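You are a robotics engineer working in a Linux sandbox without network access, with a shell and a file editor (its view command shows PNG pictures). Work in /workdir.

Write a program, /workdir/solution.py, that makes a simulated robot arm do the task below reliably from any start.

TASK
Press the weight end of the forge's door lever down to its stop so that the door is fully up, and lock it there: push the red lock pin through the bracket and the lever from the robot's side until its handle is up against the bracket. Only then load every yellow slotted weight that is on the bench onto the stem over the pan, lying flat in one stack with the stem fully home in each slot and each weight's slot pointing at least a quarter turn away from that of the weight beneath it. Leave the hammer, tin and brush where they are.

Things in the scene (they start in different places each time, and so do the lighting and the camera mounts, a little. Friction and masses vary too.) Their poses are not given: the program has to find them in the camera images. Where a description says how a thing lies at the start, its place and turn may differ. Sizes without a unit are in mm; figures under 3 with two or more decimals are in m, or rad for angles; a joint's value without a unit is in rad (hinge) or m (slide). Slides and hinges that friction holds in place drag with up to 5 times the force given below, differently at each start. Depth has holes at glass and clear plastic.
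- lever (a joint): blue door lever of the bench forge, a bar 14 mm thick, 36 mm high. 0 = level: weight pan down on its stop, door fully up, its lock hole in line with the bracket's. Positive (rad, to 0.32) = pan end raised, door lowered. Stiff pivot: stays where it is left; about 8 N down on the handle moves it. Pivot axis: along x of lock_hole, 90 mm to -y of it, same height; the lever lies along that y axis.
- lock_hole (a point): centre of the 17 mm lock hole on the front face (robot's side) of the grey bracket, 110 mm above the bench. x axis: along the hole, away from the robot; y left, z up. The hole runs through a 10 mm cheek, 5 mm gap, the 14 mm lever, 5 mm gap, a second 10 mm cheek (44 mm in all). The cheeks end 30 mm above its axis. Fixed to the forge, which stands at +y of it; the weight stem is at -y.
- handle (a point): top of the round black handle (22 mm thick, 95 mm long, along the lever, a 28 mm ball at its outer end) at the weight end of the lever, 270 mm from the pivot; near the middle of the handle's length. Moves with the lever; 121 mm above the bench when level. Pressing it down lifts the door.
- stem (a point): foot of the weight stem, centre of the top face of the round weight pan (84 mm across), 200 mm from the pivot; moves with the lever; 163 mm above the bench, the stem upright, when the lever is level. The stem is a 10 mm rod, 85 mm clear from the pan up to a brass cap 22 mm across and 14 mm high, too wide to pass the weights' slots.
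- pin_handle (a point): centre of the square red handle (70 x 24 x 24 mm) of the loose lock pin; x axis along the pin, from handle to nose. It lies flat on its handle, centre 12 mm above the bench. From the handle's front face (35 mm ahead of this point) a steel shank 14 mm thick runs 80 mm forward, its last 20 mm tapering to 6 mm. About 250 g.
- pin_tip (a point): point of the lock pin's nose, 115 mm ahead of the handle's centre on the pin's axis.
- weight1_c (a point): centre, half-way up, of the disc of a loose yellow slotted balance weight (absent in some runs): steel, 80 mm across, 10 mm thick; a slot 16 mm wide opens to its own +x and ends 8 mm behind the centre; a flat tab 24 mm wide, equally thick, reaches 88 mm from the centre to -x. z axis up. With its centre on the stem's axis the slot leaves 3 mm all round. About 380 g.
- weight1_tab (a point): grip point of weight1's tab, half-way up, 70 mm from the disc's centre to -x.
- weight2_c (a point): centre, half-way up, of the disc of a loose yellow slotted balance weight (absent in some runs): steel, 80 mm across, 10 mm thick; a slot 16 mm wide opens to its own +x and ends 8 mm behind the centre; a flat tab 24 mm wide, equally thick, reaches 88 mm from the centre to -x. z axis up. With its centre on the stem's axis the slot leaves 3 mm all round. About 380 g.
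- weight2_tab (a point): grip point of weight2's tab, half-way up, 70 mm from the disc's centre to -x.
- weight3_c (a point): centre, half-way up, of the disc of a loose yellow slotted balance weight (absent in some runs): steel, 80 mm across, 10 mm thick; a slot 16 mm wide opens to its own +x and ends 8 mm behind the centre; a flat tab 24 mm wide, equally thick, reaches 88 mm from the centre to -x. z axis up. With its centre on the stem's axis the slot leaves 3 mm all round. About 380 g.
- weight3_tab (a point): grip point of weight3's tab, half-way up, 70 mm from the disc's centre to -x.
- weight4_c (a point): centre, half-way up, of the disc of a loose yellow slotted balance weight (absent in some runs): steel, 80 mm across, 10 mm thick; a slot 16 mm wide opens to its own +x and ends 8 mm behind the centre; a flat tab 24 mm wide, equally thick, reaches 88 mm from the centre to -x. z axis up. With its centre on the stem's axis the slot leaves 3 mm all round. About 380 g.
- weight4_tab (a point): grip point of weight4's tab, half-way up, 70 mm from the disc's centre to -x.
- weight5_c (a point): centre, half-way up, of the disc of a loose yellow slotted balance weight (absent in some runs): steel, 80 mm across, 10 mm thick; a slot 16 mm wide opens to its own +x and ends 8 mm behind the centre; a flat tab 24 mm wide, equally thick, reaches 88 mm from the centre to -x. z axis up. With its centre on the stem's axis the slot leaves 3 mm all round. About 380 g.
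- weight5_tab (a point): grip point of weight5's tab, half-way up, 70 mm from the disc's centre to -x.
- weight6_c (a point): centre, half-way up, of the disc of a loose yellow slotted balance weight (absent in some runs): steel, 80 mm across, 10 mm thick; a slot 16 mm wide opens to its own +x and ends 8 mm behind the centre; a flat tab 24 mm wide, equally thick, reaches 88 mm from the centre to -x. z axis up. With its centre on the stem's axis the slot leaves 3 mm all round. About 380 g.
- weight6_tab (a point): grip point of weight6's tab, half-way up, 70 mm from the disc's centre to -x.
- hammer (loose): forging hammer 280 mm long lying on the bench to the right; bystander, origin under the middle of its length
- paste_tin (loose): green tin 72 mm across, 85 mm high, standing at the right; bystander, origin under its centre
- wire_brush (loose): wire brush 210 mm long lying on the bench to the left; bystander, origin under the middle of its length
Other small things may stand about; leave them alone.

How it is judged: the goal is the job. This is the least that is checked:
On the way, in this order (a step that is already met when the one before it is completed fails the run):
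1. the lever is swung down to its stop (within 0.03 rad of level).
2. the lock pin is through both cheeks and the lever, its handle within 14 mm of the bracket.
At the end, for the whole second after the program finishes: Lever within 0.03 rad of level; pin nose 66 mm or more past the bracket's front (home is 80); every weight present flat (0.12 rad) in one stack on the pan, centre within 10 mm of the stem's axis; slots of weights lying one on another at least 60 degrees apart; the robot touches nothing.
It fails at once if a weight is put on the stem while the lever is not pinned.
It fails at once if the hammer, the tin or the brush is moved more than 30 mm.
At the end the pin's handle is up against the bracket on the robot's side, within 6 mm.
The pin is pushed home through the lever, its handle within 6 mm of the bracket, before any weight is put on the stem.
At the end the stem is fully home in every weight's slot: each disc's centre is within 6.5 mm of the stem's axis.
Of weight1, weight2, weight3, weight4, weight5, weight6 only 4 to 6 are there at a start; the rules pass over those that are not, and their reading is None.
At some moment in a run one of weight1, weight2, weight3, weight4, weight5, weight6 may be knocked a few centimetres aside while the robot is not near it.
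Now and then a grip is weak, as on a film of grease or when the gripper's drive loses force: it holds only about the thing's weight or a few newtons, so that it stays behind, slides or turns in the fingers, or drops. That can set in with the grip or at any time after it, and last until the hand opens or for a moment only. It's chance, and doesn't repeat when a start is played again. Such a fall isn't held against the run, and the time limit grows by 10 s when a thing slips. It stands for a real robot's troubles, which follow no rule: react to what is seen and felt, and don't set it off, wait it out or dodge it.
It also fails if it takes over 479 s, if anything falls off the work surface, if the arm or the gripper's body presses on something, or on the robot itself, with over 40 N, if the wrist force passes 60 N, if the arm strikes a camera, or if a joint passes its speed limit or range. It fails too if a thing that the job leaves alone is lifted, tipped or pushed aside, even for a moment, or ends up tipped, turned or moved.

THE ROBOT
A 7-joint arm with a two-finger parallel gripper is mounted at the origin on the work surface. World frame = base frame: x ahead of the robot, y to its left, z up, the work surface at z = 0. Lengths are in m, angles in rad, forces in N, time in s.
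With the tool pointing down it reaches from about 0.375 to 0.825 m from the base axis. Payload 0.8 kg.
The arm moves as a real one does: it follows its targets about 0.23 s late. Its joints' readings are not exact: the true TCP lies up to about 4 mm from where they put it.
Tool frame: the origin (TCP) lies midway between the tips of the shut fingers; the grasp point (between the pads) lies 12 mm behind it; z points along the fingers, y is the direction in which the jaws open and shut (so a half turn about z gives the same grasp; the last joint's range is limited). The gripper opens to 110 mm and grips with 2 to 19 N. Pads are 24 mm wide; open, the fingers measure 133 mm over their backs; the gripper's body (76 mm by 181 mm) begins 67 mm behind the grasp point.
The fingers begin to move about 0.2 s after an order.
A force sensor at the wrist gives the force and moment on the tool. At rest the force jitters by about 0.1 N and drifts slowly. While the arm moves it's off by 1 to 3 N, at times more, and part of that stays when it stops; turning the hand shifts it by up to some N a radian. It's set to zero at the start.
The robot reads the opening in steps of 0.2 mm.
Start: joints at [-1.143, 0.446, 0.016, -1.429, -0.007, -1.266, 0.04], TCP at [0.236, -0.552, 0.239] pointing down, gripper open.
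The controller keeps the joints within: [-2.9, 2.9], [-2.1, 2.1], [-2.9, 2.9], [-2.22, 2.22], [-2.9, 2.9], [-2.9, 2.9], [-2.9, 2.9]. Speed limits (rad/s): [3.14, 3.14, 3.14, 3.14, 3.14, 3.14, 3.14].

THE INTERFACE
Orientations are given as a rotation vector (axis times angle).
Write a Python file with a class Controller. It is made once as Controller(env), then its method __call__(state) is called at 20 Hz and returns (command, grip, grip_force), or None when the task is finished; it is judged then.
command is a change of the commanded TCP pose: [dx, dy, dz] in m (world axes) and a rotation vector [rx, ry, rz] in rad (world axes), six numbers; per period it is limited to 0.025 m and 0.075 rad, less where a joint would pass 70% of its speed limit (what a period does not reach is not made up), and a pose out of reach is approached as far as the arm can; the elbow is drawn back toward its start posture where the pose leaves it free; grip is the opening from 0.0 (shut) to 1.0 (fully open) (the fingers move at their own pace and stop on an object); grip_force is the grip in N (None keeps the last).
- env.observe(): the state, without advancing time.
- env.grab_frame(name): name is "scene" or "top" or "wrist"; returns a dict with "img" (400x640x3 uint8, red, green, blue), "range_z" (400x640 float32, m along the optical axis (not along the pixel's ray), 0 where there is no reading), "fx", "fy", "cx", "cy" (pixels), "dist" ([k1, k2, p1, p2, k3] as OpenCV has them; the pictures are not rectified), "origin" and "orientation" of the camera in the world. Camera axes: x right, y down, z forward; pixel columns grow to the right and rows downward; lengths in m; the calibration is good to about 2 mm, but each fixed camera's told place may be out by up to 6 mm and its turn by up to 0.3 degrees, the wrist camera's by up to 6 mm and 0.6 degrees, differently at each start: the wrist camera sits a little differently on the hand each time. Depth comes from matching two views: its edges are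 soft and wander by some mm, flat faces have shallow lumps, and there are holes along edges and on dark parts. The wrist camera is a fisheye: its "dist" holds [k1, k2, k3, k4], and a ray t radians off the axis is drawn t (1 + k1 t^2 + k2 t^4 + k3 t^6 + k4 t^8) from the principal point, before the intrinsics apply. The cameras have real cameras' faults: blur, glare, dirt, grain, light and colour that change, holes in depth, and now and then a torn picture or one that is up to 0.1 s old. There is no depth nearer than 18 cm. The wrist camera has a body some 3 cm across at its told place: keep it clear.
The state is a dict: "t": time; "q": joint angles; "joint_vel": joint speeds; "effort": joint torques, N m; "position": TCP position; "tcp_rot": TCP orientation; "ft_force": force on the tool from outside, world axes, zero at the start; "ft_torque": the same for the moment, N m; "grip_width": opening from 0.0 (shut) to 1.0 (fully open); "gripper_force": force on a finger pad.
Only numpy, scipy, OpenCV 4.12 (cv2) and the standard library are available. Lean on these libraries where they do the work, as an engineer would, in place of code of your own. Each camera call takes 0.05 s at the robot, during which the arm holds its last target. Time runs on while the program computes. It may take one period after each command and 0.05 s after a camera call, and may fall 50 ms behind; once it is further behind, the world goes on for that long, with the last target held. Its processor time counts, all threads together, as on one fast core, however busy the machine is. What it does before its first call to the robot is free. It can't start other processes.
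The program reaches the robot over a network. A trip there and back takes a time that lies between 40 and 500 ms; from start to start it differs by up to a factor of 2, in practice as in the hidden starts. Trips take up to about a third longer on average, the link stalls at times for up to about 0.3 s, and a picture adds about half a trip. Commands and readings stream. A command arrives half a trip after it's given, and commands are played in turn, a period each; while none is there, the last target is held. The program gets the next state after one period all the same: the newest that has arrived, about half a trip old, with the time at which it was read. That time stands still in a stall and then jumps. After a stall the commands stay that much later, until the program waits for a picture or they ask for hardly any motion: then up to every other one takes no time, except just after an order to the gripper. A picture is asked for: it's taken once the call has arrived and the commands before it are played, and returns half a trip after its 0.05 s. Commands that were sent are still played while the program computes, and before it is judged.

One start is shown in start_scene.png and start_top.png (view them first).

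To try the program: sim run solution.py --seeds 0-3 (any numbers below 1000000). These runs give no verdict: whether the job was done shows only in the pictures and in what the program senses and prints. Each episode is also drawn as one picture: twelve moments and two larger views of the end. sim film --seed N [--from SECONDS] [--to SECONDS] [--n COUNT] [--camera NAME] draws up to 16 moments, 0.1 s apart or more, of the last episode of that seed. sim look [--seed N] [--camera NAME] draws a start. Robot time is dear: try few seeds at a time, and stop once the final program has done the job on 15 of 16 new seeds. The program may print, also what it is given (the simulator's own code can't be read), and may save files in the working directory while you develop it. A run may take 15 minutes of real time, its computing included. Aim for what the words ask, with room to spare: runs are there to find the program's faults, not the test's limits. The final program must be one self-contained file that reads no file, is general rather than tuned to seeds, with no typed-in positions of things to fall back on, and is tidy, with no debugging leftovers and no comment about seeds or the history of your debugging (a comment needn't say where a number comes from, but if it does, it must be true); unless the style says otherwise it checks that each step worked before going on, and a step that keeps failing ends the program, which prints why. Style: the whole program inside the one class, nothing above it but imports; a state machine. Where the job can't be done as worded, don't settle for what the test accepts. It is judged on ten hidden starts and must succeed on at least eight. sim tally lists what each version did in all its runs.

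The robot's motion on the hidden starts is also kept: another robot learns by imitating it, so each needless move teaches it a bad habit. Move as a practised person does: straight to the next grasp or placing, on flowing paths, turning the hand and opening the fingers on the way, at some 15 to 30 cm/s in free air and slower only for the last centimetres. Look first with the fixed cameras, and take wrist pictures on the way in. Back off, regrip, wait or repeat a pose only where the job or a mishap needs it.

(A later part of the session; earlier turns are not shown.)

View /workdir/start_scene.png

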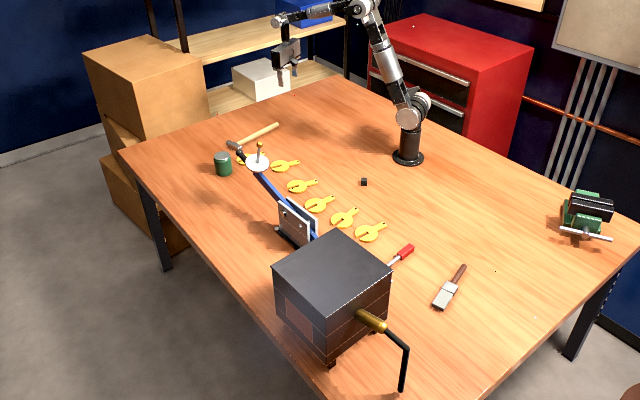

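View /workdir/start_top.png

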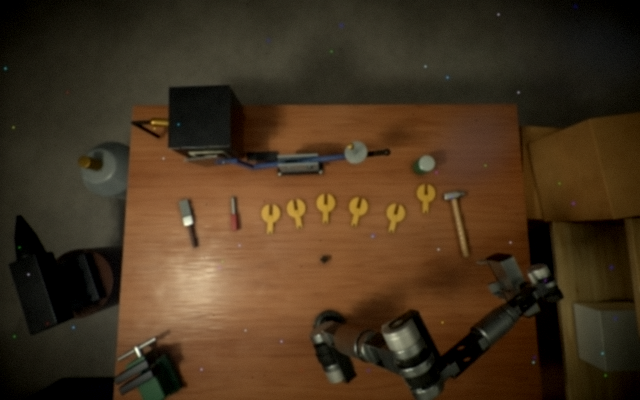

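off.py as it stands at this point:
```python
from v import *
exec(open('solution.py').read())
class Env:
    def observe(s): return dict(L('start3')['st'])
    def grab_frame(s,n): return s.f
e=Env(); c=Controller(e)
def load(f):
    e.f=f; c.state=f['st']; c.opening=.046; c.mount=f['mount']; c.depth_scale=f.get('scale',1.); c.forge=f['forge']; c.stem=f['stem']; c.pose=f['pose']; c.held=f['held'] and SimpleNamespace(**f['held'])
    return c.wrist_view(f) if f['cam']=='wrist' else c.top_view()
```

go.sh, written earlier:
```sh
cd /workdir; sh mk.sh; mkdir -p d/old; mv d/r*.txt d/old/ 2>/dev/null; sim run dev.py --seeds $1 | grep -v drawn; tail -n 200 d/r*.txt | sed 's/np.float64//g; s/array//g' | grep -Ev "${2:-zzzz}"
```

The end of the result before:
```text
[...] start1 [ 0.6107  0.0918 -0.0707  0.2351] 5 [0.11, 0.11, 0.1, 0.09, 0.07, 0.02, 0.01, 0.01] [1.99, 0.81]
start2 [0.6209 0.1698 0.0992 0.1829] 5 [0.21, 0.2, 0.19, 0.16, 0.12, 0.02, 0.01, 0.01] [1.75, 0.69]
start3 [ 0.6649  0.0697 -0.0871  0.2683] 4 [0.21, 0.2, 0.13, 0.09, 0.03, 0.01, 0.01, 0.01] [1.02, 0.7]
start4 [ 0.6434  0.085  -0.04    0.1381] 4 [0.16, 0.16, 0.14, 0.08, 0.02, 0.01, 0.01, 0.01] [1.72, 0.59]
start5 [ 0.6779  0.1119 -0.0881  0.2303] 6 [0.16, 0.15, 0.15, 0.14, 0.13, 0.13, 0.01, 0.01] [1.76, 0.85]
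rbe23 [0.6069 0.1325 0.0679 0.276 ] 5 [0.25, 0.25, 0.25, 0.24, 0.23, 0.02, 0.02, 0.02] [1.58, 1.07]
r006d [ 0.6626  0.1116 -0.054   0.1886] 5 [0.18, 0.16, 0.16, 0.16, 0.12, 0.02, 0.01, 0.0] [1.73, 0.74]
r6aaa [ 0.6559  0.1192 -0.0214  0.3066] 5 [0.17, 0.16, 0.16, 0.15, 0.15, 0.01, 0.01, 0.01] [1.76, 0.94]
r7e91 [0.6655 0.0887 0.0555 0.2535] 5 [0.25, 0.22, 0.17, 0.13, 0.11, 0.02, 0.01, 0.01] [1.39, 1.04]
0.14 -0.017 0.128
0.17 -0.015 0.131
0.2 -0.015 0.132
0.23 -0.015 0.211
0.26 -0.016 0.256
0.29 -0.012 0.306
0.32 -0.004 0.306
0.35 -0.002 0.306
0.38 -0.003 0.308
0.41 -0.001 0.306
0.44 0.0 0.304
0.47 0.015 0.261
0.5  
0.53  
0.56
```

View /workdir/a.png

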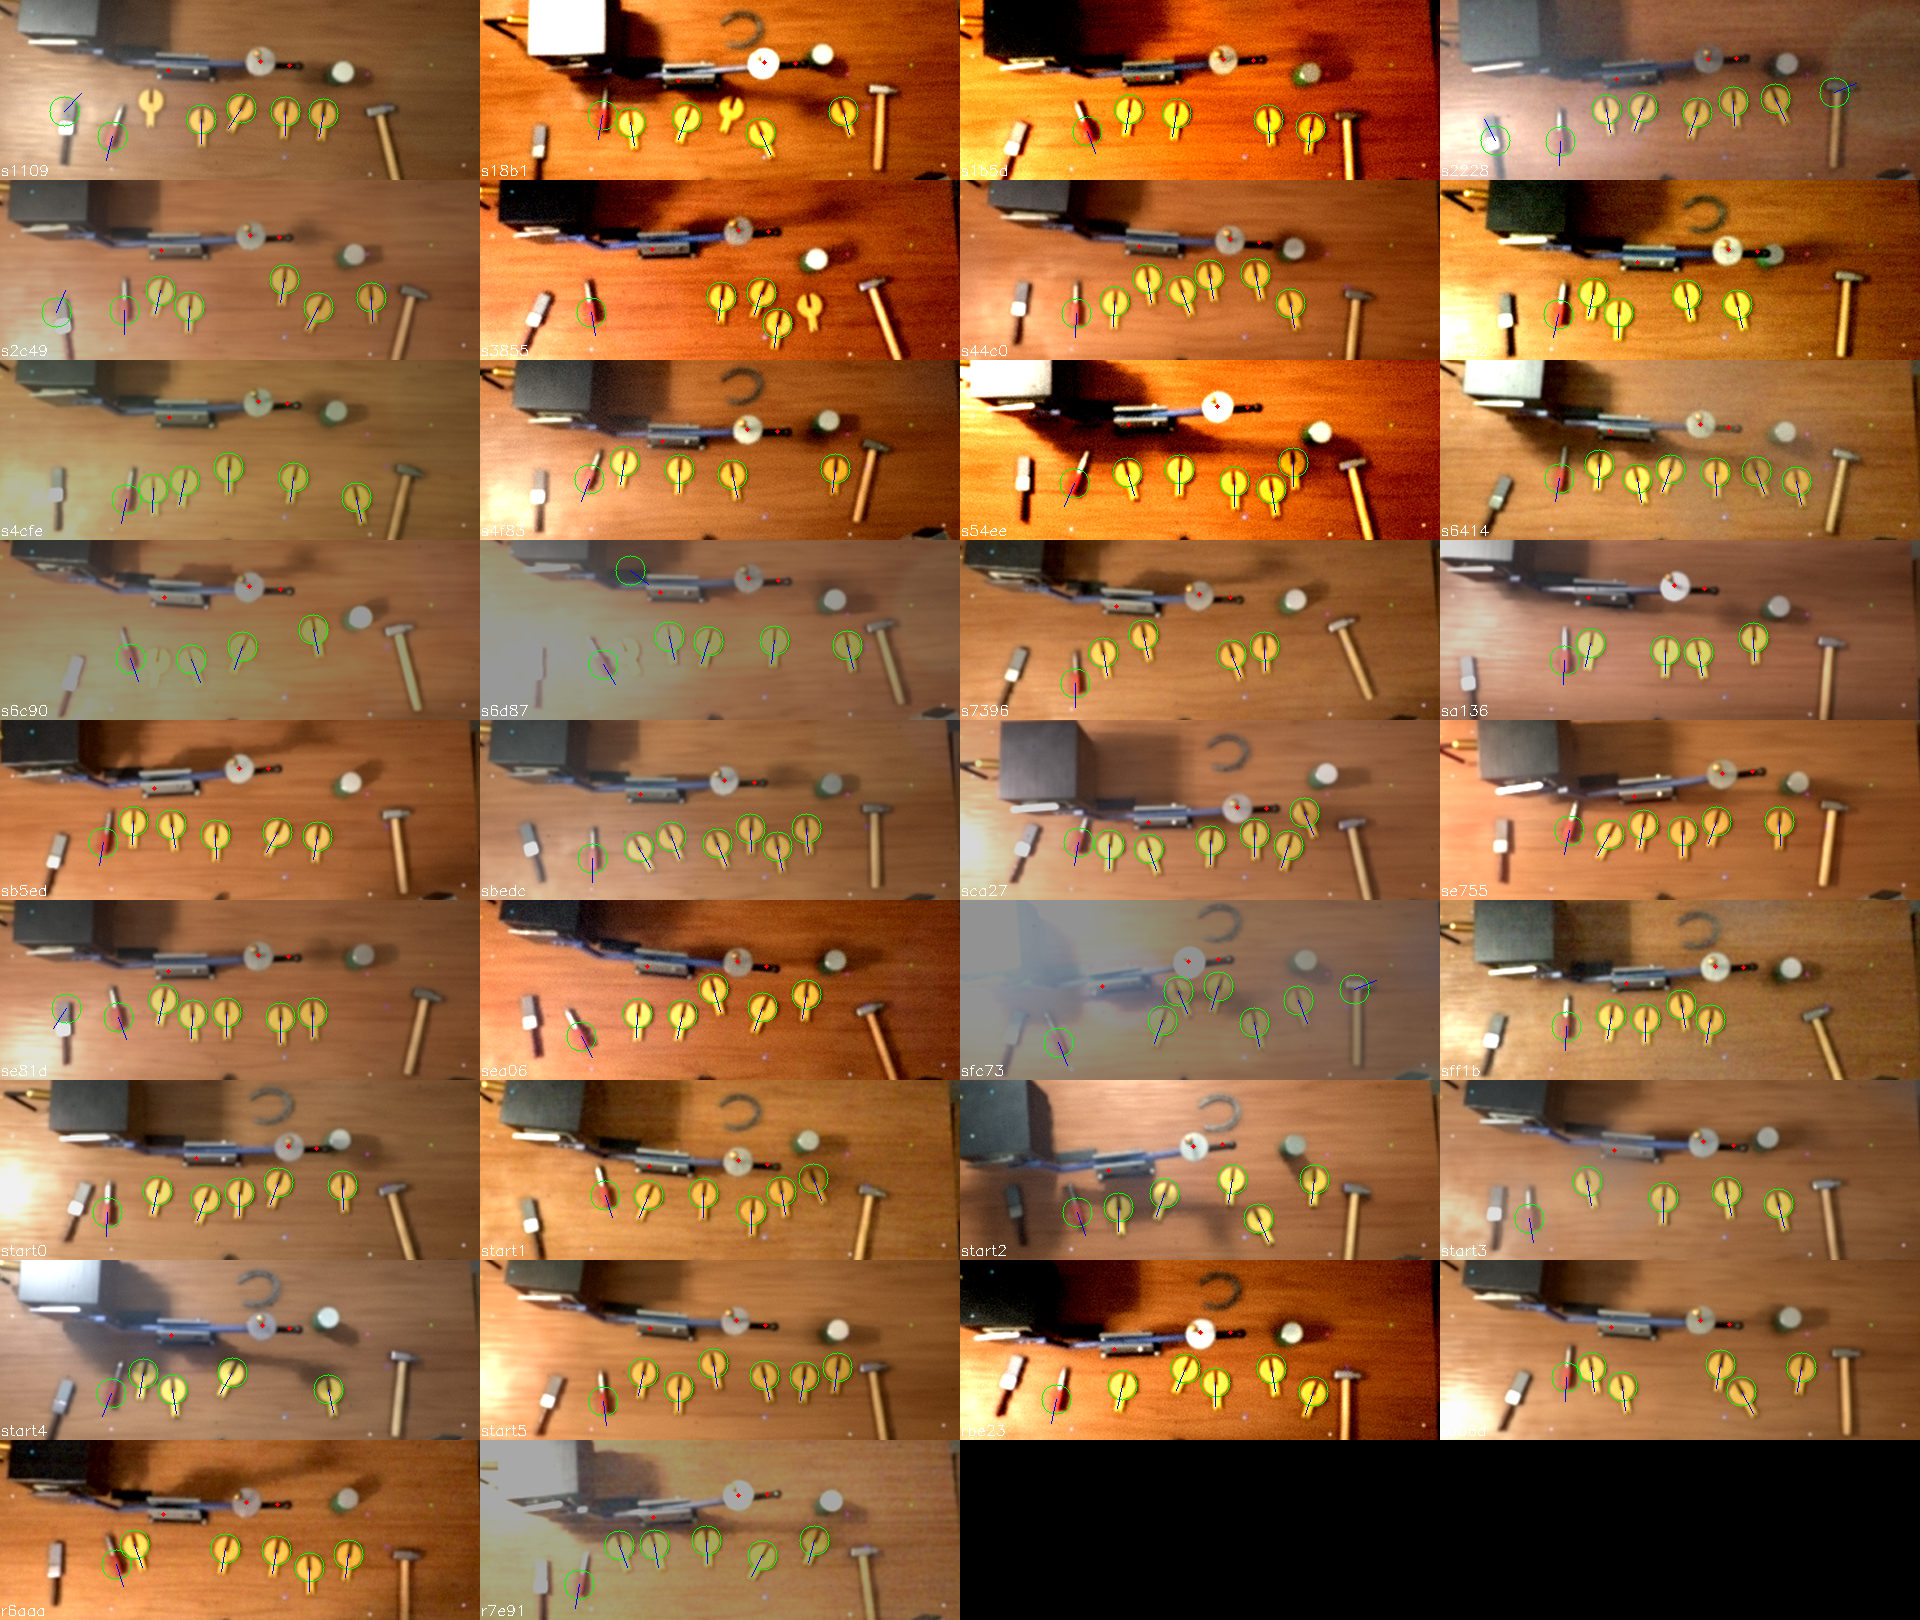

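```bash
cd /workdir; cat > t11.py <<'E'
from off import *
import glob,os,time
fs=[(os.path.basename(p)[:-4]) for p in sorted(glob.glob('d/s*.pkl'))+['d/rbe23.pkl','d/r006d.pkl','d/r6aaa.pkl','d/r7e91.pkl']]
N=[5,5,4,5,5,4,6,4,5,4,5,6,4,5,4,4,5,6,6,5,5,5,5,4,5,5,5,4,4,6,5,5,5,5]
half=lambda a:cv2.resize(a.astype(np.float32),None,fx=.5,fy=.5,interpolation=cv2.INTER_AREA)
R=[]
for n,k in zip(fs,N):
  d=L(n); e.f=f=d['top'] if 'top' in d else d['fr'][0]; v=c.top_view(); tint,h,grid=c.bench_plan(v); t=time.time()
  r,g,b=np.moveaxis(tint,2,0); ch=[(g-r,.02),(g,.04),(g-b,.03),(h,.002)]
  S=np.zeros((4,36)+half(h).shape,np.float32)
  for j,T in enumerate(c.templates['weight']):
    T=cv2.pyrDown(T); sup=(abs(T)>1e-5).astype(np.float32); inside=np.clip(T/T.max(),0,1); sup/=sup.sum(); z=inside-(inside*sup).sum(); sd=np.sqrt((z*z*sup).sum())
    for i,(p,eps) in enumerate(ch):
      p=half(p); m=cv2.filter2D(p,-1,sup); var=cv2.filter2D(p*p,-1,sup)-m*m
      S[i,j]=cv2.filter2D(p,-1,z*sup/sd)/np.sqrt(np.maximum(var,0)+eps**2)
  R.append((n,k,S,half(grid)))
print(time.time()-t)
for w in ([1,0,0,0],[0,1,0,0],[0,0,0,1],[1,0,0,1],[1,1,0,1],[1,1,0,2],[1,1,.5,1.5],[1,.5,.5,1.5],[1,.5,0,1.5]):
  w=np.array(w)/sum(w); lo=[];hi=[]
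  for n,k,S,G in R:
    s=np.tensordot(w,S,1).max(0); P=c.peaks(s,s,G,0,.07); sc=[float(p.yaw) for p in P]; lo.append((round(sc[k-1],2),n)); hi.append((round(sc[k],2),n))
  print(w,sorted(lo)[:4],sorted(hi)[::-1][:4])
E
python3 t11.py
```

```text
1.4453890323638916
[1. 0. 0. 0.] [(0.57, 's6c90'), (0.59, 's1109'), (0.6, 's6d87'), (0.7, 's2228')] [(0.64, 'sff1b'), (0.63, 's2228'), (0.63, 'rbe23'), (0.62, 'start4')]
[0. 1. 0. 0.] [(0.53, 's6d87'), (0.55, 's6c90'), (0.71, 'r7e91'), (0.76, 'sfc73')] [(0.58, 's3855'), (0.57, 's2228'), (0.55, 'start4'), (0.55, 'start1')]
[0. 0. 0. 1.] [(0.58, 's6414'), (0.59, 'r6aaa'), (0.59, 'rbe23'), (0.59, 'se81d')] [(0.66, 's4c92'), (0.61, 'start4'), (0.61, 'start2'), (0.61, 's4cfe')]
[0.5 0.  0.  0.5] [(0.54, 's6d87'), (0.59, 's6c90'), (0.6, 's1109'), (0.66, 'rbe23')] [(0.63, 's4c92'), (0.62, 'start5'), (0.62, 'sca27'), (0.61, 'sbedc')]
[0.3333 0.3333 0.     0.3333] [(0.52, 's6d87'), (0.55, 's6c90'), (0.69, 'r7e91'), (0.69, 's1109')] [(0.58, 'rbe23'), (0.57, 's6414'), (0.57, 's4c92'), (0.56, 'sca27')]
[0.25 0.25 0.   0.5 ] [(0.52, 's6d87'), (0.57, 's6c90'), (0.66, 'sfc73'), (0.67, 'rbe23')] [(0.59, 's4c92'), (0.58, 'sca27'), (0.58, 'rbe23'), (0.57, 's6414')]
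[0.25  0.25  0.125 0.375] [(0.41, 's6d87'), (0.44, 's6c90'), (0.55, 'rbe23'), (0.57, 'sea06')] [(0.49, 's54ee'), (0.45, 'sfc73'), (0.45, 's4c92'), (0.45, 's1b5d')]
[0.2857 0.1429 0.1429 0.4286] [(0.42, 's6d87'), (0.44, 's6c90'), (0.52, 'rbe23'), (0.54, 'r6aaa')] [(0.48, 's54ee'), (0.46, 's1b5d'), (0.44, 'sfc73'), (0.44, 'sca27')]
[0.3333 0.1667 0.     0.5   ] [(0.52, 's6d87'), (0.58, 's6c90'), (0.65, 's1109'), (0.66, 'sfc73')] [(0.6, 'sca27'), (0.6, 's4c92'), (0.59, 'rbe23'), (0.58, 'start5')]
```

```bash
cd /workdir && wc -l head.py top.py vis.py find.py mot.py sta.py dbg.py && cat head.py top.py vis.py
```

```bash
cd /workdir && cat find.py
```

```bash
cd /workdir && cat mot.py
```

```bash
cd /workdir && head -c 28000 sta.py
```

```bash
cd /workdir && tail -c +28001 sta.py; cat dbg.py t11.py t10.py off.py go.sh
```

```text
   10 head.py
   96 top.py
  191 vis.py
  257 find.py
  248 mot.py
  417 sta.py
   72 dbg.py
 1291 total
from types import SimpleNamespace

import cv2
import numpy as np
from scipy.ndimage import distance_transform_edt
from scipy.optimize import least_squares
from scipy.spatial.transform import Rotation


class Controller:
    """Lowers the forge's door lever, pins it, and stacks the slotted weights on its stem.

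    A state machine: each state is a generator that yields one hand pose per period and
    returns the name of the next state. A pose is (x, y, z, yaw, pitch) with z taken from
    the bench as the wrist camera sees it. In the hand's frame x points to the camera's
    side and z up; at zero pitch the fingers point straight down.
    """

    PERIOD = 0.05
    CELL = 0.002                            # cell of the plan views
    OPENING = 0.110
    AJAR = 0.046                            # opening with which things are approached and let go
    GRIP_FORCE = 19.0
    REACH = (0.385, 0.80)                   # of the TCP from the base's axis, pointing down at the bench
    WRIST, SHOULDER_Z, FOLDED = 0.29, 0.22, 0.39    # wrist from TCP; shoulder's height; least shoulder to wrist
    FAST, SLOW, CREEP = 0.28, 0.06, 0.02    # m/s
    ACCELERATION = 0.7
    LEVER_ARM = 0.22                        # m of path that one radian of turning counts as

    CAMERA_AT = np.array([0.0711, -0.0114, 0.1513])     # nominal wrist camera mount, hand's frame
    CAMERA_TURN = Rotation.from_rotvec([np.pi, 0, 0]) * Rotation.from_rotvec([-0.2124, -0.2104, 1.5611])
    FLIP = Rotation.from_rotvec([np.pi, 0, 0])          # between the hand's frame and the tool frame

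    HOLE_Z, PAN_Z, CAP_Z, THICK = 0.110, 0.163, 0.262, 0.010
    HOLE = np.array([-0.022, 0.090, 0.0])   # from the pivot
    STEM = np.array([0.0, -0.200, 0.053])
    PRESS = np.array([0.0, -0.282, 0.011])
    PIN_GRIP = np.array([0.012, 0.0, -0.009])           # TCP from the centre of the pin's handle
    TAB_GRIP = np.array([-0.053, 0.0, -0.0093])         # TCP from the centre of a weight's top face
    PADS = np.array([0.0, 0.0, 0.005])                  # about here a thing turns in the fingers
    SLOT_YAW = np.radians(60)               # slots point this far to the left and right in turn
    HOME = 0.002                            # a disc's centre goes this far past the stem's axis
    RUN_UP = 0.145                          # this far from the stem a weight can swing clear of the tabs
    FEWEST = 4                              # weights on the bench at a start
    TRIES = 5

    def __init__(self, env):
        self.env = env
        self.rays = {}
        self.make_outlines()
        self.state = env.observe()
        self.lift = 0.0                     # true height of the TCP less the height that is read
        self.pose = self.measured_pose(0.0) + [0, 0, 0.0012, 0, 0]
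        self.hand = self.turn_of(self.pose)
        self.mount = np.zeros(4)            # the fingers' shift and turn as the wrist camera sees them
        self.depth_scale = 1.0
        self.opening = self.OPENING
        self.rest, self.trim = None, np.zeros(6)
        self.forge = self.stem = self.pin = self.clutter = None
        self.weights, self.stack, self.total = [], [], 0
        self.sites = []                     # where things lay at the start: room to put one down
        self.tried = []                     # where the top camera has already sent a search
        self.held = self.slot_yaw = None
        self.pinned = self.stack_upset = False
        self.setbacks = {}
        self.routine = self.survey()

    def __call__(self, state):
        self.state = state
        while True:
            try:
                pose = next(self.routine)
                break
            except StopIteration as end:
                if end.value is None:
                    return None
                self.routine = getattr(self, end.value)()
        hand = self.turn_of(pose)
        command = np.r_[pose[:3] - self.pose[:3], (hand * self.hand.inv()).as_rotvec()]
        self.pose, self.hand = np.array(pose), hand
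        return command + self.correction(), self.opening / self.OPENING, self.GRIP_FORCE

    def correction(self):
        """Make up, a little per period, for what the arm fell short of its target at the last picture."""
        if self.rest:
            self.rest.wait -= 1
            if self.rest.wait == 0:
                if abs(self.state["joint_vel"]).max() < 0.012:
                    shift = self.rest.at - self.state["position"]
                    turn = (self.rest.hand * Rotation.from_rotvec(self.state["tcp_rot"]).inv()).as_rotvec()
                    self.trim = np.r_[shift * (abs(shift) > 0.0015), turn * (abs(turn) > 0.006)]
                self.rest = None
        step = np.clip(self.trim, -0.003, 0.003)
        self.trim = self.trim - step
        return step

    def setback(self, why, then):
        """Go on to the state that mends a failed step, or stop if it keeps failing."""
        key = (why, len(self.stack))
        self.setbacks[key] = self.setbacks.get(key, 0) + 1
        if self.setbacks[key] > self.TRIES:
            print(f"Giving up: {why}, {self.setbacks[key]} times.")
            return "give_up"
        print(f"{self.state['t']:.1f} s: {why}")
        return then

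    # ------------------------------------------------------------------ geometry

    @staticmethod
    def heading(yaw):
        return np.array([np.cos(yaw), np.sin(yaw), 0.0])

    @staticmethod
    def wrap(angle):
        return (angle + np.pi) % (2 * np.pi) - np.pi

    @staticmethod
    def place(points, origin, yaw, droop=0.0):
        """Points of a thing's own frame in the world; a positive droop lowers its +x end."""
        return np.asarray(points) @ Rotation.from_euler("ZY", [yaw, droop]).as_matrix().T + origin

    def on_lever(self, points, forge):
        """Points given from the pivot, for a forge (pivot x, pivot y, yaw, lever angle), in the world."""
        turn = Rotation.from_euler("ZX", [forge[2], -forge[3]]).as_matrix()
        return np.asarray(points) @ turn.T + [forge[0], forge[1], self.HOLE_Z]

    @staticmethod
    def polyline(corners, step):
        """Short segments (n, 2, 3) along a line through the corners."""
        corners = np.array(corners, float)
        pieces = [np.linspace(a, b, max(2, int(np.linalg.norm(b - a) / step) + 1))
                  for a, b in zip(corners, corners[1:])]
        return np.concatenate([np.stack([p[:-1], p[1:]], 1) for p in pieces])

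    @staticmethod
    def arc(radius, start, end, z=0.0, count=30):
        angle = np.linspace(start, end, count + 1)
        p = np.c_[radius * np.cos(angle), radius * np.sin(angle), np.full(count + 1, z)]
        return np.stack([p[:-1], p[1:]], 1)

    def make_outlines(self):
        """Outlines of the top faces, anticlockwise from above, and masks for the coarse search."""
        line = lambda *corners: self.polyline(np.array(corners) / 1000, 0.004)
        self.rim = np.concatenate([self.arc(0.04, 0.3, 2.75), self.arc(0.04, -2.75, -0.3)])
        self.slot = line((35, -8, 0), (-8, -8, 0), (-8, 8, 0), (35, 8, 0))
        self.tab = line((-42, 12, 0), (-88, 12, 0), (-88, -12, 0), (-42, -12, 0))
        self.pin_grip = line((35, 12, 12), (-35, 12, 12), (-35, -12, 12), (35, -12, 12))
        self.pin_shank = line((42, -7, 0), (95, -7, 0), (115, -3, 0), (115, 3, 0), (95, 7, 0), (42, 7, 0))
        fine = lambda *corners: self.polyline(np.array(corners) / 1000, 0.001)
        self.pin_ends = np.concatenate([fine((34, -11, -12), (34, -8, -12)), fine((115, -2, 0), (115, 2, 0))])
        self.finger_tips = np.concatenate([
            line((-11.4, 54.6, 24), (-11.5, 56, 0), (9.6, 56.4, 0), (11.9, 63.1, 0), (10.7, 65.1, 24)),
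            line((10.8, -65.2, 24), (12.7, -62.6, 0), (10.5, -55.3, 0), (-11.8, -54.8, 0), (-11.2, -54.8, 24))])
        self.finger_tips[..., 2] -= 0.0011
        self.cheeks = np.concatenate([
            line((22, -35, 30), (22, -15, 30)), line((22, 15, 30), (22, 125, 30)),
            line((-22, 125, 30), (-22, 15, 30)), line((-22, -15, 30), (-22, -35, 30))] + [
            fine((x - side * 3, y, 30), (x + side * 3, y, 30))
            for x in (-17, 17) for y, side in ((-35, 1), (125, -1))])
        self.bar = np.concatenate([line((7, -140, 18), (7, -45, 18)), line((-7, -45, 18), (-7, -140, 18))])
        self.handle = np.concatenate([line((11, -300, 0), (11, -260, 0)), line((-11, -260, 0), (-11, -300, 0))])
        self.pan = np.concatenate([self.arc(0.042, -1.1, 1.1), self.arc(0.042, 2.04, 4.24),
                                   self.arc(0.042, 1.1, 2.04, count=12), self.arc(0.042, 4.24, 5.18, count=12)])

        x, y = np.meshgrid(*[np.arange(-62, 63) * self.CELL] * 2, indexing="ij")
        box = lambda x0, x1, half: (x >= x0) & (x <= x1) & (abs(y) <= half)
        weight = ((np.hypot(x, y) <= 0.04) | box(-0.088, 0, 0.012)) & ~box(-0.008, 1, 0.008)
        self.masks = {"weight": weight, "grip": box(-0.035, 0.035, 0.012),
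                      "pin": box(-0.035, 0.035, 0.012) | box(0, 0.11, 0.007)}
        self.yaws = np.arange(-18, 18) * np.pi / 18
        self.templates = {}
        for name, mask in self.masks.items():
            around = cv2.dilate(mask.astype(np.uint8), cv2.getStructuringElement(cv2.MORPH_ELLIPSE, (11, 11)))
            around = (around > 0) & ~mask
            contrast = (mask / mask.sum() - around / around.sum()).astype(np.float32)
            self.templates[name] = [
                cv2.warpAffine(contrast, cv2.getRotationMatrix2D((62, 62), np.degrees(yaw), 1), (125, 125))
                for yaw in self.yaws]

    # ------------------------------------------------------------------ pictures

    def view_of(self, name, frame):
        """A frame with its lens, its told pose and its depth as points in camera axes.

        Small holes in the depth are filled; large ones, left by things too near, make the blind mask.
        """
        lens = np.array([[frame["fx"], 0, frame["cx"]], [0, frame["fy"], frame["cy"]], [0, 0, 1]])
        dist = np.array(frame["dist"], float)
        model = cv2.fisheye if name == "wrist" else cv2
        depth = frame["range_z"]
        if name not in self.rays:
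            pixels = np.indices(depth.shape, float)[::-1].reshape(2, -1).T.reshape(-1, 1, 2).copy()
            flat = model.undistortPoints(pixels, lens, dist).reshape(*depth.shape, 2)
            self.rays[name] = np.dstack([flat, np.ones(depth.shape)]).astype(np.float32)
        hole = depth <= 0
        disc = cv2.getStructuringElement(cv2.MORPH_ELLIPSE, (13, 13))
        blind = cv2.morphologyEx(cv2.medianBlur(hole.astype(np.uint8), 5), cv2.MORPH_OPEN, disc)
        nearest = distance_transform_edt(hole, return_distances=False, return_indices=True)
        depth = np.where(blind, np.nan, depth[tuple(nearest)] * (self.depth_scale if name == "wrist" else 1))
        return SimpleNamespace(
            frame=frame, img=frame["img"], lens=lens, dist=dist, model=model, blind=blind.astype(np.float32),
            local=self.rays[name] * depth[..., None].astype(np.float32),
            origin=np.array(frame["origin"], float), turn=Rotation.from_rotvec(frame["orientation"]))

    @staticmethod
    def project(view, points):
        local = view.turn.inv().apply(np.reshape(points, (-1, 3)) - view.origin)
        local[:, 2] = np.maximum(local[:, 2], 0.7 * np.hypot(local[:, 0], local[:, 1]))
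        pixels = view.model.projectPoints(local[None], np.zeros(3), np.zeros(3), view.lens, view.dist)[0]
        return pixels.reshape(*np.shape(points)[:-1], 2)

    @staticmethod
    def sample(image, pixels):
        return cv2.remap(image, pixels.astype(np.float32), None, cv2.INTER_LINEAR,
                         borderMode=cv2.BORDER_CONSTANT, borderValue=np.nan if image.ndim == 2 else 0)

    def level(self, view, pivot, band):
        """Turn the view about the pivot and lift it until the bench is z = 0. Returns the lift, or None."""
        points = view.turn.apply(view.local[::5, ::5].reshape(-1, 3)) + view.origin
        points = points[np.isfinite(points[:, 2])]
        basis = np.c_[points[:, :2] - pivot[:2], np.ones(len(points))]
        low = points[abs(points[:, 2]) < 0.03, 2]
        if len(low) < 500:
            return None
        plane = np.array([0, 0, np.median(low)])
        for width in (3 * band, 2 * band, band, band):
            bench = abs(basis @ plane - points[:, 2]) < width
            plane = np.linalg.lstsq(basis[bench], points[bench, 2], rcond=None)[0]
        tilt = Rotation.from_rotvec([-plane[1], plane[0], 0])
        view.turn = tilt * view.turn
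        view.origin = pivot + tilt.apply(view.origin - pivot) - [0, 0, plane[2]]
        view.points = cv2.transform(view.local, np.c_[view.turn.as_matrix(), view.origin])
        view.height = np.ascontiguousarray(view.points[..., 2])
        return -plane[2]

    def fit_outline(self, view, field, outline, guess, spread, reach, edge_height=None):
        """Move outline(parameters) onto the edges of a picture.

        The field is a mask, or a height map cut at edge_height. Edges are sought up to
        `reach` pixels to either side.
        `spread` says how far each parameter may plausibly be from the guess.
        Returns the parameters and the share of the outline's visible part that agrees.
        """
        guess, spread = np.array(guess, float), np.array(spread, float)
        found, agree = guess, 0.0
        for span in (reach, 0.6 * reach, 6):
            ends = self.project(view, outline(found))
            along = ends[:, 1] - ends[:, 0]
            normal = along[:, ::-1] * [-1, 1] / (np.linalg.norm(along, axis=1, keepdims=True) + 1e-9)
            steps = np.arange(-span, span + 0.1, 0.5)
            probes = ends.mean(1)[:, None] + normal[:, None] * steps[:, None]
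            inside = self.sample(field, probes)
            if edge_height is None:
                seen = np.isfinite(inside).all(1)
            else:
                inside = np.clip((inside - np.reshape(edge_height, (-1, 1))) / 0.004 + 0.5, 0, 1)
                seen = (self.sample(view.blind, probes) == 0).all(1)
            gain = np.cumsum(np.nan_to_num(inside - 0.5), axis=1)
            odds = np.exp(2 * (gain - gain.max(1, keepdims=True)))
            offset = odds @ (steps + 0.25) / odds.sum(1)
            sharp = seen & (gain.max(1) > 1) & (gain.max(1) - gain[:, -1] > 1)
            if sharp.sum() < 10:
                return found, 0.0
            target = (ends.mean(1) * normal).sum(1) + offset

            def misfit(p):
                middle = self.project(view, outline(p)[sharp].mean(1))
                return (middle * normal[sharp]).sum(1) - target[sharp]

            found = least_squares(lambda p: np.r_[misfit(p), (p - guess) / spread], found, x_scale=spread,
                                  loss="soft_l1", max_nfev=6).x
            agree = (abs(misfit(found)) < 3).sum() / max(seen.sum(), 0.4 * len(seen))
        return found, agree

    def plan_view(self, view, image, low, high, z):
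        """An image resampled on a level grid (rows along x, columns along y), and the grid."""
        x, y = np.meshgrid(*[np.arange(a, b, self.CELL) for a, b in zip(low, high)], indexing="ij")
        grid = np.dstack([x, y, np.full(x.shape, z)])
        return self.sample(image, self.project(view, grid)), grid

    def match(self, name, plan):
        """Best contrast with a thing's mask at every cell of a plan view, and the yaw that gives it."""
        padded = cv2.copyMakeBorder(np.nan_to_num(plan).astype(np.float32), 62, 62, 62, 62, cv2.BORDER_CONSTANT)
        scores = np.stack([cv2.matchTemplate(padded, t, cv2.TM_CCORR) for t in self.templates[name]])
        return scores.max(0), self.yaws[scores.argmax(0)]

    @staticmethod
    def thing(at, yaw, kind=None, droop=0.0, roll=0.0, sure=True):
        return SimpleNamespace(at=at, yaw=yaw, kind=kind, droop=droop, roll=roll, sure=sure, put_off=0.0, home=True)

    def peaks(self, score, yaw, grid, least, apart):
        score, found = score.copy(), []
        while score.max() > least and len(found) < 12:
            cell = np.unravel_index(score.argmax(), score.shape)
            found.append(self.thing(grid[cell].copy(), yaw[cell]))
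            score[np.linalg.norm(grid - grid[cell], axis=2) < apart] = least
        return found
```

```text

    # ------------------------------------------------------------------ finding things from above

    def top_view(self):
        view = self.view_of("top", self.env.grab_frame("top"))
        return view if self.level(view, view.origin, 0.008) is not None else None

    def off_the_arm(self, points):
        """Which points lie clear of the arm, seen from above."""
        hand = self.pose[:2]
        share = np.clip(points[..., :2] @ hand / (hand @ hand), 0, 1)
        return np.linalg.norm(points[..., :2] - share[..., None] * hand, axis=-1) > 0.16

    def find_forge(self, view):
        """The forge's rough pose from the pan, a lone raised disc, and the lever that leads to it."""
        raised = ((view.height > 0.145) & self.off_the_arm(view.points)).astype(np.float32)
        radius = 0.042 * view.lens[0, 0] / (view.origin[2] - 0.2)
        ring = np.hypot(*np.mgrid[-24:25, -24:25]) / radius
        inner, outer = ring < 0.95, (ring > 1.2) & (ring < 1.8)
        score = cv2.filter2D(raised, -1, inner / inner.sum() - outer / outer.sum())
        span = np.linalg.norm(view.points[..., :2], axis=2)
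        score[cv2.blur(((span > self.REACH[0]) & (span < self.REACH[1])).astype(np.float32), (9, 9)) < 0.5] = 0
        row, column = np.unravel_index(score.argmax(), score.shape)
        if score.max() < 0.5:
            return None
        points = view.points[raised > 0]
        pan = np.nanmedian(view.points[row - 8:row + 9, column - 8:column + 9].reshape(-1, 3), axis=0)
        for _ in range(3):
            disc = points[(np.linalg.norm(points[:, :2] - pan[:2], axis=1) < 0.05) & (abs(points[:, 2] - pan[2]) < 0.02)]
            pan = np.r_[np.percentile(disc[:, :2], [3, 97], axis=0).mean(0), np.median(disc[:, 2])]
        angle = self.lever_angle(0.2, pan[2])

        bar = view.points[(view.height > 0.1) & (view.height < 0.2)][:, :2] - pan[:2]
        bar = bar[(np.linalg.norm(bar, axis=1) > 0.05) & (np.linalg.norm(bar, axis=1) < 0.3)]
        yaws = np.arange(-np.pi / 2, np.pi / 2, 0.02)
        counts = [(abs(bar @ self.heading(yaw)[:2]) < 0.022).sum() for yaw in yaws]
        yaw = yaws[np.argmax(counts)]
        for _ in range(3):
            across, along = self.place(np.c_[bar, bar[:, 0] * 0], 0, -yaw).T[:2]
            near = abs(across) < 0.03
            yaw -= across[near] @ along[near] / (along[near] @ along[near])
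        return np.r_[pan[:2] - self.on_lever(self.STEM, [0, 0, yaw, angle])[:2], yaw, angle]

    def lever_angle(self, distance, pan_z):
        return np.arcsin((pan_z - self.HOLE_Z) / np.hypot(distance, self.STEM[2])) - np.arctan2(self.STEM[2], distance)

    def bench_plan(self, view):
        """Plan view of what lies low on the bench: colour against the bench's own, height, grid.

        Tall things and deep shadow, where colour means nothing, are left blank.
        """
        low, high = (0.2, -0.7), (0.85, 0.7)
        colour, grid = self.plan_view(view, view.img, low, high, self.THICK)
        height = np.nan_to_num(self.sample(view.height, self.project(view, grid)))
        tint = np.log(cv2.GaussianBlur(colour, (0, 0), 1) + 8.0) - np.log(cv2.medianBlur(colour, 71) + 8.0)
        low_lying = cv2.dilate((abs(height) > 0.045).astype(np.uint8), np.ones((3, 3))) == 0
        lit = cv2.GaussianBlur(colour, (0, 0), 1)[..., 0] > 20
        return (tint * (low_lying & lit)[..., None]).astype(np.float32), height * low_lying, grid

    def find_weights(self, tint, height, grid):
        """Rough poses of the weights: raised discs that are yellow all round."""
        red, green, blue = np.moveaxis(tint, 2, 0)
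        yellow = np.clip(green - red, -0.05, 0.25) * (green - blue > -0.15)
        disc = lambda cells: cv2.getStructuringElement(cv2.MORPH_ELLIPSE, (cells, cells))
        solid = cv2.erode(cv2.morphologyEx(cv2.blur(yellow, (3, 3)), cv2.MORPH_CLOSE, disc(13)), disc(29))
        rise = cv2.blur(height, (27, 27)) - cv2.blur(height, (91, 91))
        plan, weights = yellow / 0.2 + height / 0.02, []
        for blob in self.peaks(solid * (rise > 0.002) * (rise < 0.016), solid, grid, 0.04, 0.07):
            row, column = np.rint((blob.at - grid[0, 0])[:2] / self.CELL).astype(int)
            patch = np.s_[max(row - 60, 0):row + 61, max(column - 60, 0):column + 61]
            score, yaw = self.match("weight", plan[patch])
            near = np.linalg.norm(grid[patch] - blob.at, axis=2) < 0.02
            weights += self.peaks(score * near, yaw, grid[patch], 0.4, 0.07)
        return weights

    def find_pin(self, tint, height, grid):
        """Rough pose of the pin: a red block with a thinner shank, or None."""
        red, green, blue = np.moveaxis(tint, 2, 0)
        redness = np.clip(red + 0.5 * blue - 1.5 * green, -0.1, 0.4)
        shape, yaw = self.match("pin", height / 0.02)
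        colour = self.match("grip", redness / 0.2)[0]
        pins = self.peaks(np.minimum(colour, 2 * shape) + np.minimum(shape, 4 * colour), yaw, grid, 0.6, 0.15)
        return pins[0] if pins else None

    # ------------------------------------------------------------------ measuring with the wrist camera

    def wrist_view(self, frame):
        """A wrist picture, levelled on the bench; None if the bench can't be made out."""
        view = self.view_of("wrist", frame)
        hand = view.turn * self.CAMERA_TURN.inv()
        view.tcp = tcp = view.origin - hand.apply(self.CAMERA_AT)
        if self.opening == self.OPENING and self.state["grip_width"] > 0.99:
            view.turn, view.origin = self.CAMERA_TURN, self.CAMERA_AT
            mount, agree = self.fit_outline(view, view.blind, lambda p: self.place(self.finger_tips, p[:3], p[3]),
                                            np.zeros(4), [0.004, 0.004, 0.004, 0.006], 22)
            if agree < 0.7:
                return None
            self.mount = mount
        twist = Rotation.from_rotvec([0, 0, -self.mount[3]])
        view.in_hand = twist * self.CAMERA_TURN, twist.apply(self.CAMERA_AT - self.mount[:3])
        view.turn, view.origin = hand * view.in_hand[0], tcp + hand.apply(view.in_hand[1])
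        view.lift = self.level(view, tcp, 0.002)
        return view if view.lift is not None else None

    @staticmethod
    def faces(view):
        """The picture's points without the stray ones along steps in depth."""
        step = cv2.morphologyEx(np.nan_to_num(view.height, nan=1.0), cv2.MORPH_GRADIENT, np.ones((5, 5)))
        return view.points[(step < 0.007) & np.isfinite(view.height)]

    @staticmethod
    def walls_shown(view, edges, drop):
        """Edges of a top face, lowered where the camera sees the wall beneath them."""
        along = edges[:, 1] - edges[:, 0]
        facing = ((view.origin - edges[:, 0])[:, :2] * along[:, 1::-1] * [1, -1]).sum(1) > 0
        return edges - np.outer(facing * drop, [0, 0, 1])[:, None]

    def measure_forge(self, view, bracket):
        """The forge's pose fitted to the edges of the pan and of the bracket or the handle, or None."""
        forge, agree = self.forge.copy(), 0.0
        points = view.points[::2, ::2].reshape(-1, 3)
        # Each part: its outline, whether it moves with the lever, the depth of its wall, and of the cut.
        parts = [(self.pan[:60] + self.STEM, 1, 0.006, 0.08), (self.pan[60:] + self.STEM, 1, 0.006, 0.018)]
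        parts += [(self.cheeks, 0, 0.02, 0.02), (self.bar, 1, 0.036, 0.06)] if bracket else [(self.handle, 1, 0.0, 0.05)]
        cuts = np.concatenate([np.full(len(part[0]), part[3]) for part in parts])
        tops = lambda p: [self.on_lever(outline, np.r_[p, forge[3] * moves]) for outline, moves, _, _ in parts]
        edges = lambda p: np.concatenate([self.walls_shown(view, top, part[2]) for top, part in zip(tops(p), parts)])
        for reach in (24, 8):
            turn = Rotation.from_euler("ZX", [forge[2], -forge[3]]).as_matrix()
            local = (points - self.on_lever(self.STEM, forge)) @ turn
            above_pan = local[(np.hypot(local[:, 0], local[:, 1]) < 0.035) & (abs(local[:, 2]) < 0.02), 2]
            if len(above_pan) < 30:
                return None
            forge[3] += np.median(above_pan) / -self.STEM[1]
            forge[:3], agree = self.fit_outline(view, view.height, edges, forge[:3], [0.01, 0.01, 0.01 if bracket else 0.003],
                                                reach, np.concatenate(tops(forge[:3]))[:, 0, 2] - cuts)
        return forge if agree > 0.6 else None

    def rescaled(self, view):
        """The view again, with the depth scaled so that the cheeks have their known height."""
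        x, y, z = (self.place(view.points.reshape(-1, 3) - np.r_[self.forge[:2], 0], 0, -self.forge[2])).T
        height = self.HOLE_Z + 0.03
        tops = z[(abs(abs(x) - 0.017) < 0.003) & (abs(y - 0.045) < 0.07) & (abs(z - height) < 0.003)]
        if len(tops) > 200:
            self.depth_scale *= height / np.median(tops)
        return self.wrist_view(view.frame)

    def measure_weight(self, view, guess):
        """A weight's pose (centre of its top face, yaw, droop of the slot's end) near a guess, or None."""
        outline = np.concatenate([self.rim, self.slot, self.tab])
        points = view.points[::2, ::2].reshape(-1, 3)
        points = points[np.linalg.norm(points[:, :2] - guess.at[:2], axis=1) < 0.1]
        at, yaw, plane = guess.at.copy(), guess.yaw, np.array([0, 0, guess.at[2]])
        for reach in (12, 7):
            x, y, z = self.place(points - [at[0], at[1], 0], 0, -yaw).T
            face = ((np.hypot(x, y) < 0.035) & ((x < -0.013) | (abs(y) > 0.013))) | ((abs(x + 0.05) < 0.033) & (abs(y) < 0.007))
            face &= abs(z - at[2]) < 0.03
            if face.sum() < 40:
                return None
            basis = np.c_[x, y, np.ones(len(x))][face]
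            plane = least_squares(lambda p: (basis @ p - z[face]) * 1000, [0, 0, np.median(z[face])], loss="cauchy").x
            shape = outline + (outline[..., :2] @ plane[:2] + plane[2])[..., None] * [0, 0, 1]
            edges = lambda p: self.walls_shown(view, self.place(shape, [p[0], p[1], 0], p[2]), 0.005)
            found, agree = self.fit_outline(view, view.height, edges, [at[0], at[1], yaw], [0.01, 0.01, 0.2], reach,
                                            shape[:, 0, 2] - 0.005)
            at, yaw = np.r_[found[:2], plane[2]], found[2]
        tab = self.place([[(-0.001 * k, 0, 0) for k in range(48, 84, 3)]], at, yaw, -np.arctan(plane[0]))
        if agree < 0.6 or (abs(self.sample(view.height, self.project(view, tab)) - tab[..., 2]) < 0.004).mean() < 0.5:
            return None
        return self.thing(at, yaw, "weight", -np.arctan(plane[0]), np.arctan(plane[1]))

    def measure_pin(self, view, guess, shank=True):
        """The pin's pose (centre of its handle, yaw, droop of the nose) near a guess, or None."""
        outline = np.concatenate([self.pin_grip, self.pin_shank]) if shank else self.pin_grip
        points = view.points[::2, ::2].reshape(-1, 3)
        points = points[np.linalg.norm(points[:, :2] - guess.at[:2], axis=1) < 0.05]
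        at, yaw = guess.at.copy(), guess.yaw
        for reach in (14, 7):
            x, y, z = self.place(points - [at[0], at[1], 0], 0, -yaw).T
            face = (abs(x) < 0.029) & (abs(y) < 0.007)
            if face.sum() < 20:
                return None
            slope, top = least_squares(lambda p: (p[0] * x[face] + p[1] - z[face]) * 1000,
                                       [0, np.median(z[face])], loss="cauchy").x
            droop, centre = -np.arctan(slope), top - 0.012
            drop = 0.012 * (outline[:, 0, 2] > 0)
            edges = lambda p: self.walls_shown(view, self.place(outline, [p[0], p[1], centre], p[2], droop), drop)
            found, agree = self.fit_outline(view, view.height, edges, [at[0], at[1], yaw], [0.01, 0.01, 0.2], reach,
                                            centre + slope * outline[:, 0, 0] - 0.003 * (drop == 0))
            at, yaw = np.r_[found[:2], centre], found[2]
        return self.thing(at, yaw, "pin", droop) if agree > 0.65 else None

    def spot(self, view, kind, centre, radius, bed=0.0):
        """All things of a kind that a wrist picture shows around a point, lying at the height of the bed."""
        z, measure = (self.THICK, self.measure_weight) if kind == "weight" else (0.018, self.measure_pin)
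        height, grid = self.plan_view(view, view.height, centre[:2] - radius, centre[:2] + radius, bed + z)
        known = np.isfinite(height) & (height < bed + 0.06)
        height = np.where(known, np.maximum(height - bed, 0), 0).astype(np.float32)
        filled = cv2.blur(height, (7, 7)) / np.maximum(cv2.blur(known.astype(np.float32), (7, 7)), 0.1)
        plan = np.clip(np.where(known, height, filled) / z, 0, 2.5)
        found = []
        for guess in self.peaks(*self.match(kind, plan), grid, 0.45, 0.03):
            thing = measure(view, guess)
            if thing and all(np.linalg.norm(thing.at - other.at) > 0.009 for other in found):
                found.append(thing)
        return found

    def measure_stack(self, view, axis):
        """How many weights lie on the pan, and the uppermost one's pose (None if it can't be made out).

        The turn of the lower ones is brought up to date where their tabs show, and a
        tab that sticks out too far marks its weight as not home.
        """
        points = self.faces(view) - [axis[0], axis[1], self.PAN_Z]
        radius, layer = np.hypot(points[:, 0], points[:, 1]), points[:, 2] / self.THICK
        on_disc = layer[(radius > 0.024) & (radius < 0.035) & (layer > -0.5)]
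        count = min(round(np.percentile(on_disc, 75)) if len(on_disc) else 0, len(self.stack) + 1)
        for level, weight in enumerate(self.stack[:max(count - 1, 0)], 1):
            tab = (abs(layer - level) < 0.25) & (radius > 0.055) & (radius < 0.12)
            if tab.sum() > 150:
                weight.yaw = np.arctan2(*-points[tab, 1::-1].mean(0))
                weight.home = np.percentile(radius[tab], 99) < 0.0915
        if count == 0:
            return 0, None
        top = np.r_[axis[:2], self.PAN_Z + count * self.THICK]
        weight = self.measure_weight(view, self.thing(top, self.slot_yaw))
        if weight is None or weight.at[2] < top[2] - 0.005:
            found = self.spot(view, "weight", top, 0.1, top[2] - self.THICK)
            weight = next((w for w in found if w.at[2] > top[2] - 0.005), None)
        return count, weight

    def measure_held(self, view):
        """How far the held thing has slid forward and drooped in the fingers, from its silhouette, or None."""
        seen = SimpleNamespace(**vars(view))
        seen.turn, seen.origin = view.in_hand
        if self.held.kind == "weight":
            outline, wall = np.concatenate([self.rim[self.rim[:, 0, 0] > -0.028], self.slot]), self.THICK
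        else:
            outline, wall = np.concatenate([self.pin_shank, self.pin_ends]), 0.0

        def edges(p):
            return self.walls_shown(seen, self.place(outline, self.slipped(p[0], p[2]) + [0, p[1], 0], 0,
                                                     self.held.droop + p[2]), wall)

        p, agree = self.fit_outline(seen, view.blind, edges, np.zeros(3), [0.005, 0.001, 0.06], 30)
        return (p[0], p[2]) if agree > 0.7 else None

    def slipped(self, slide, droop):
        """The held thing's place in the hand after sliding and drooping about the pads."""
        return self.place(self.held.at - self.PADS, self.PADS + [slide, 0, 0], 0, droop)

    def measure_hanging(self, view):
        """How steeply the held thing hangs from the pads; a droop too slight to show in depth counts as none."""
        points = view.in_hand[0].apply(view.local[::2, ::2].reshape(-1, 3)) + view.in_hand[1] - self.PADS
        span = np.hypot(points[:, 0], points[:, 2])
        points = points[(span > 0.06) & (span < 0.108) & (abs(points[:, 1]) < 0.03)]
        return np.median(np.arctan2(-points[:, 2], points[:, 0])) + 0.05 if len(points) > 40 else 0.0
```

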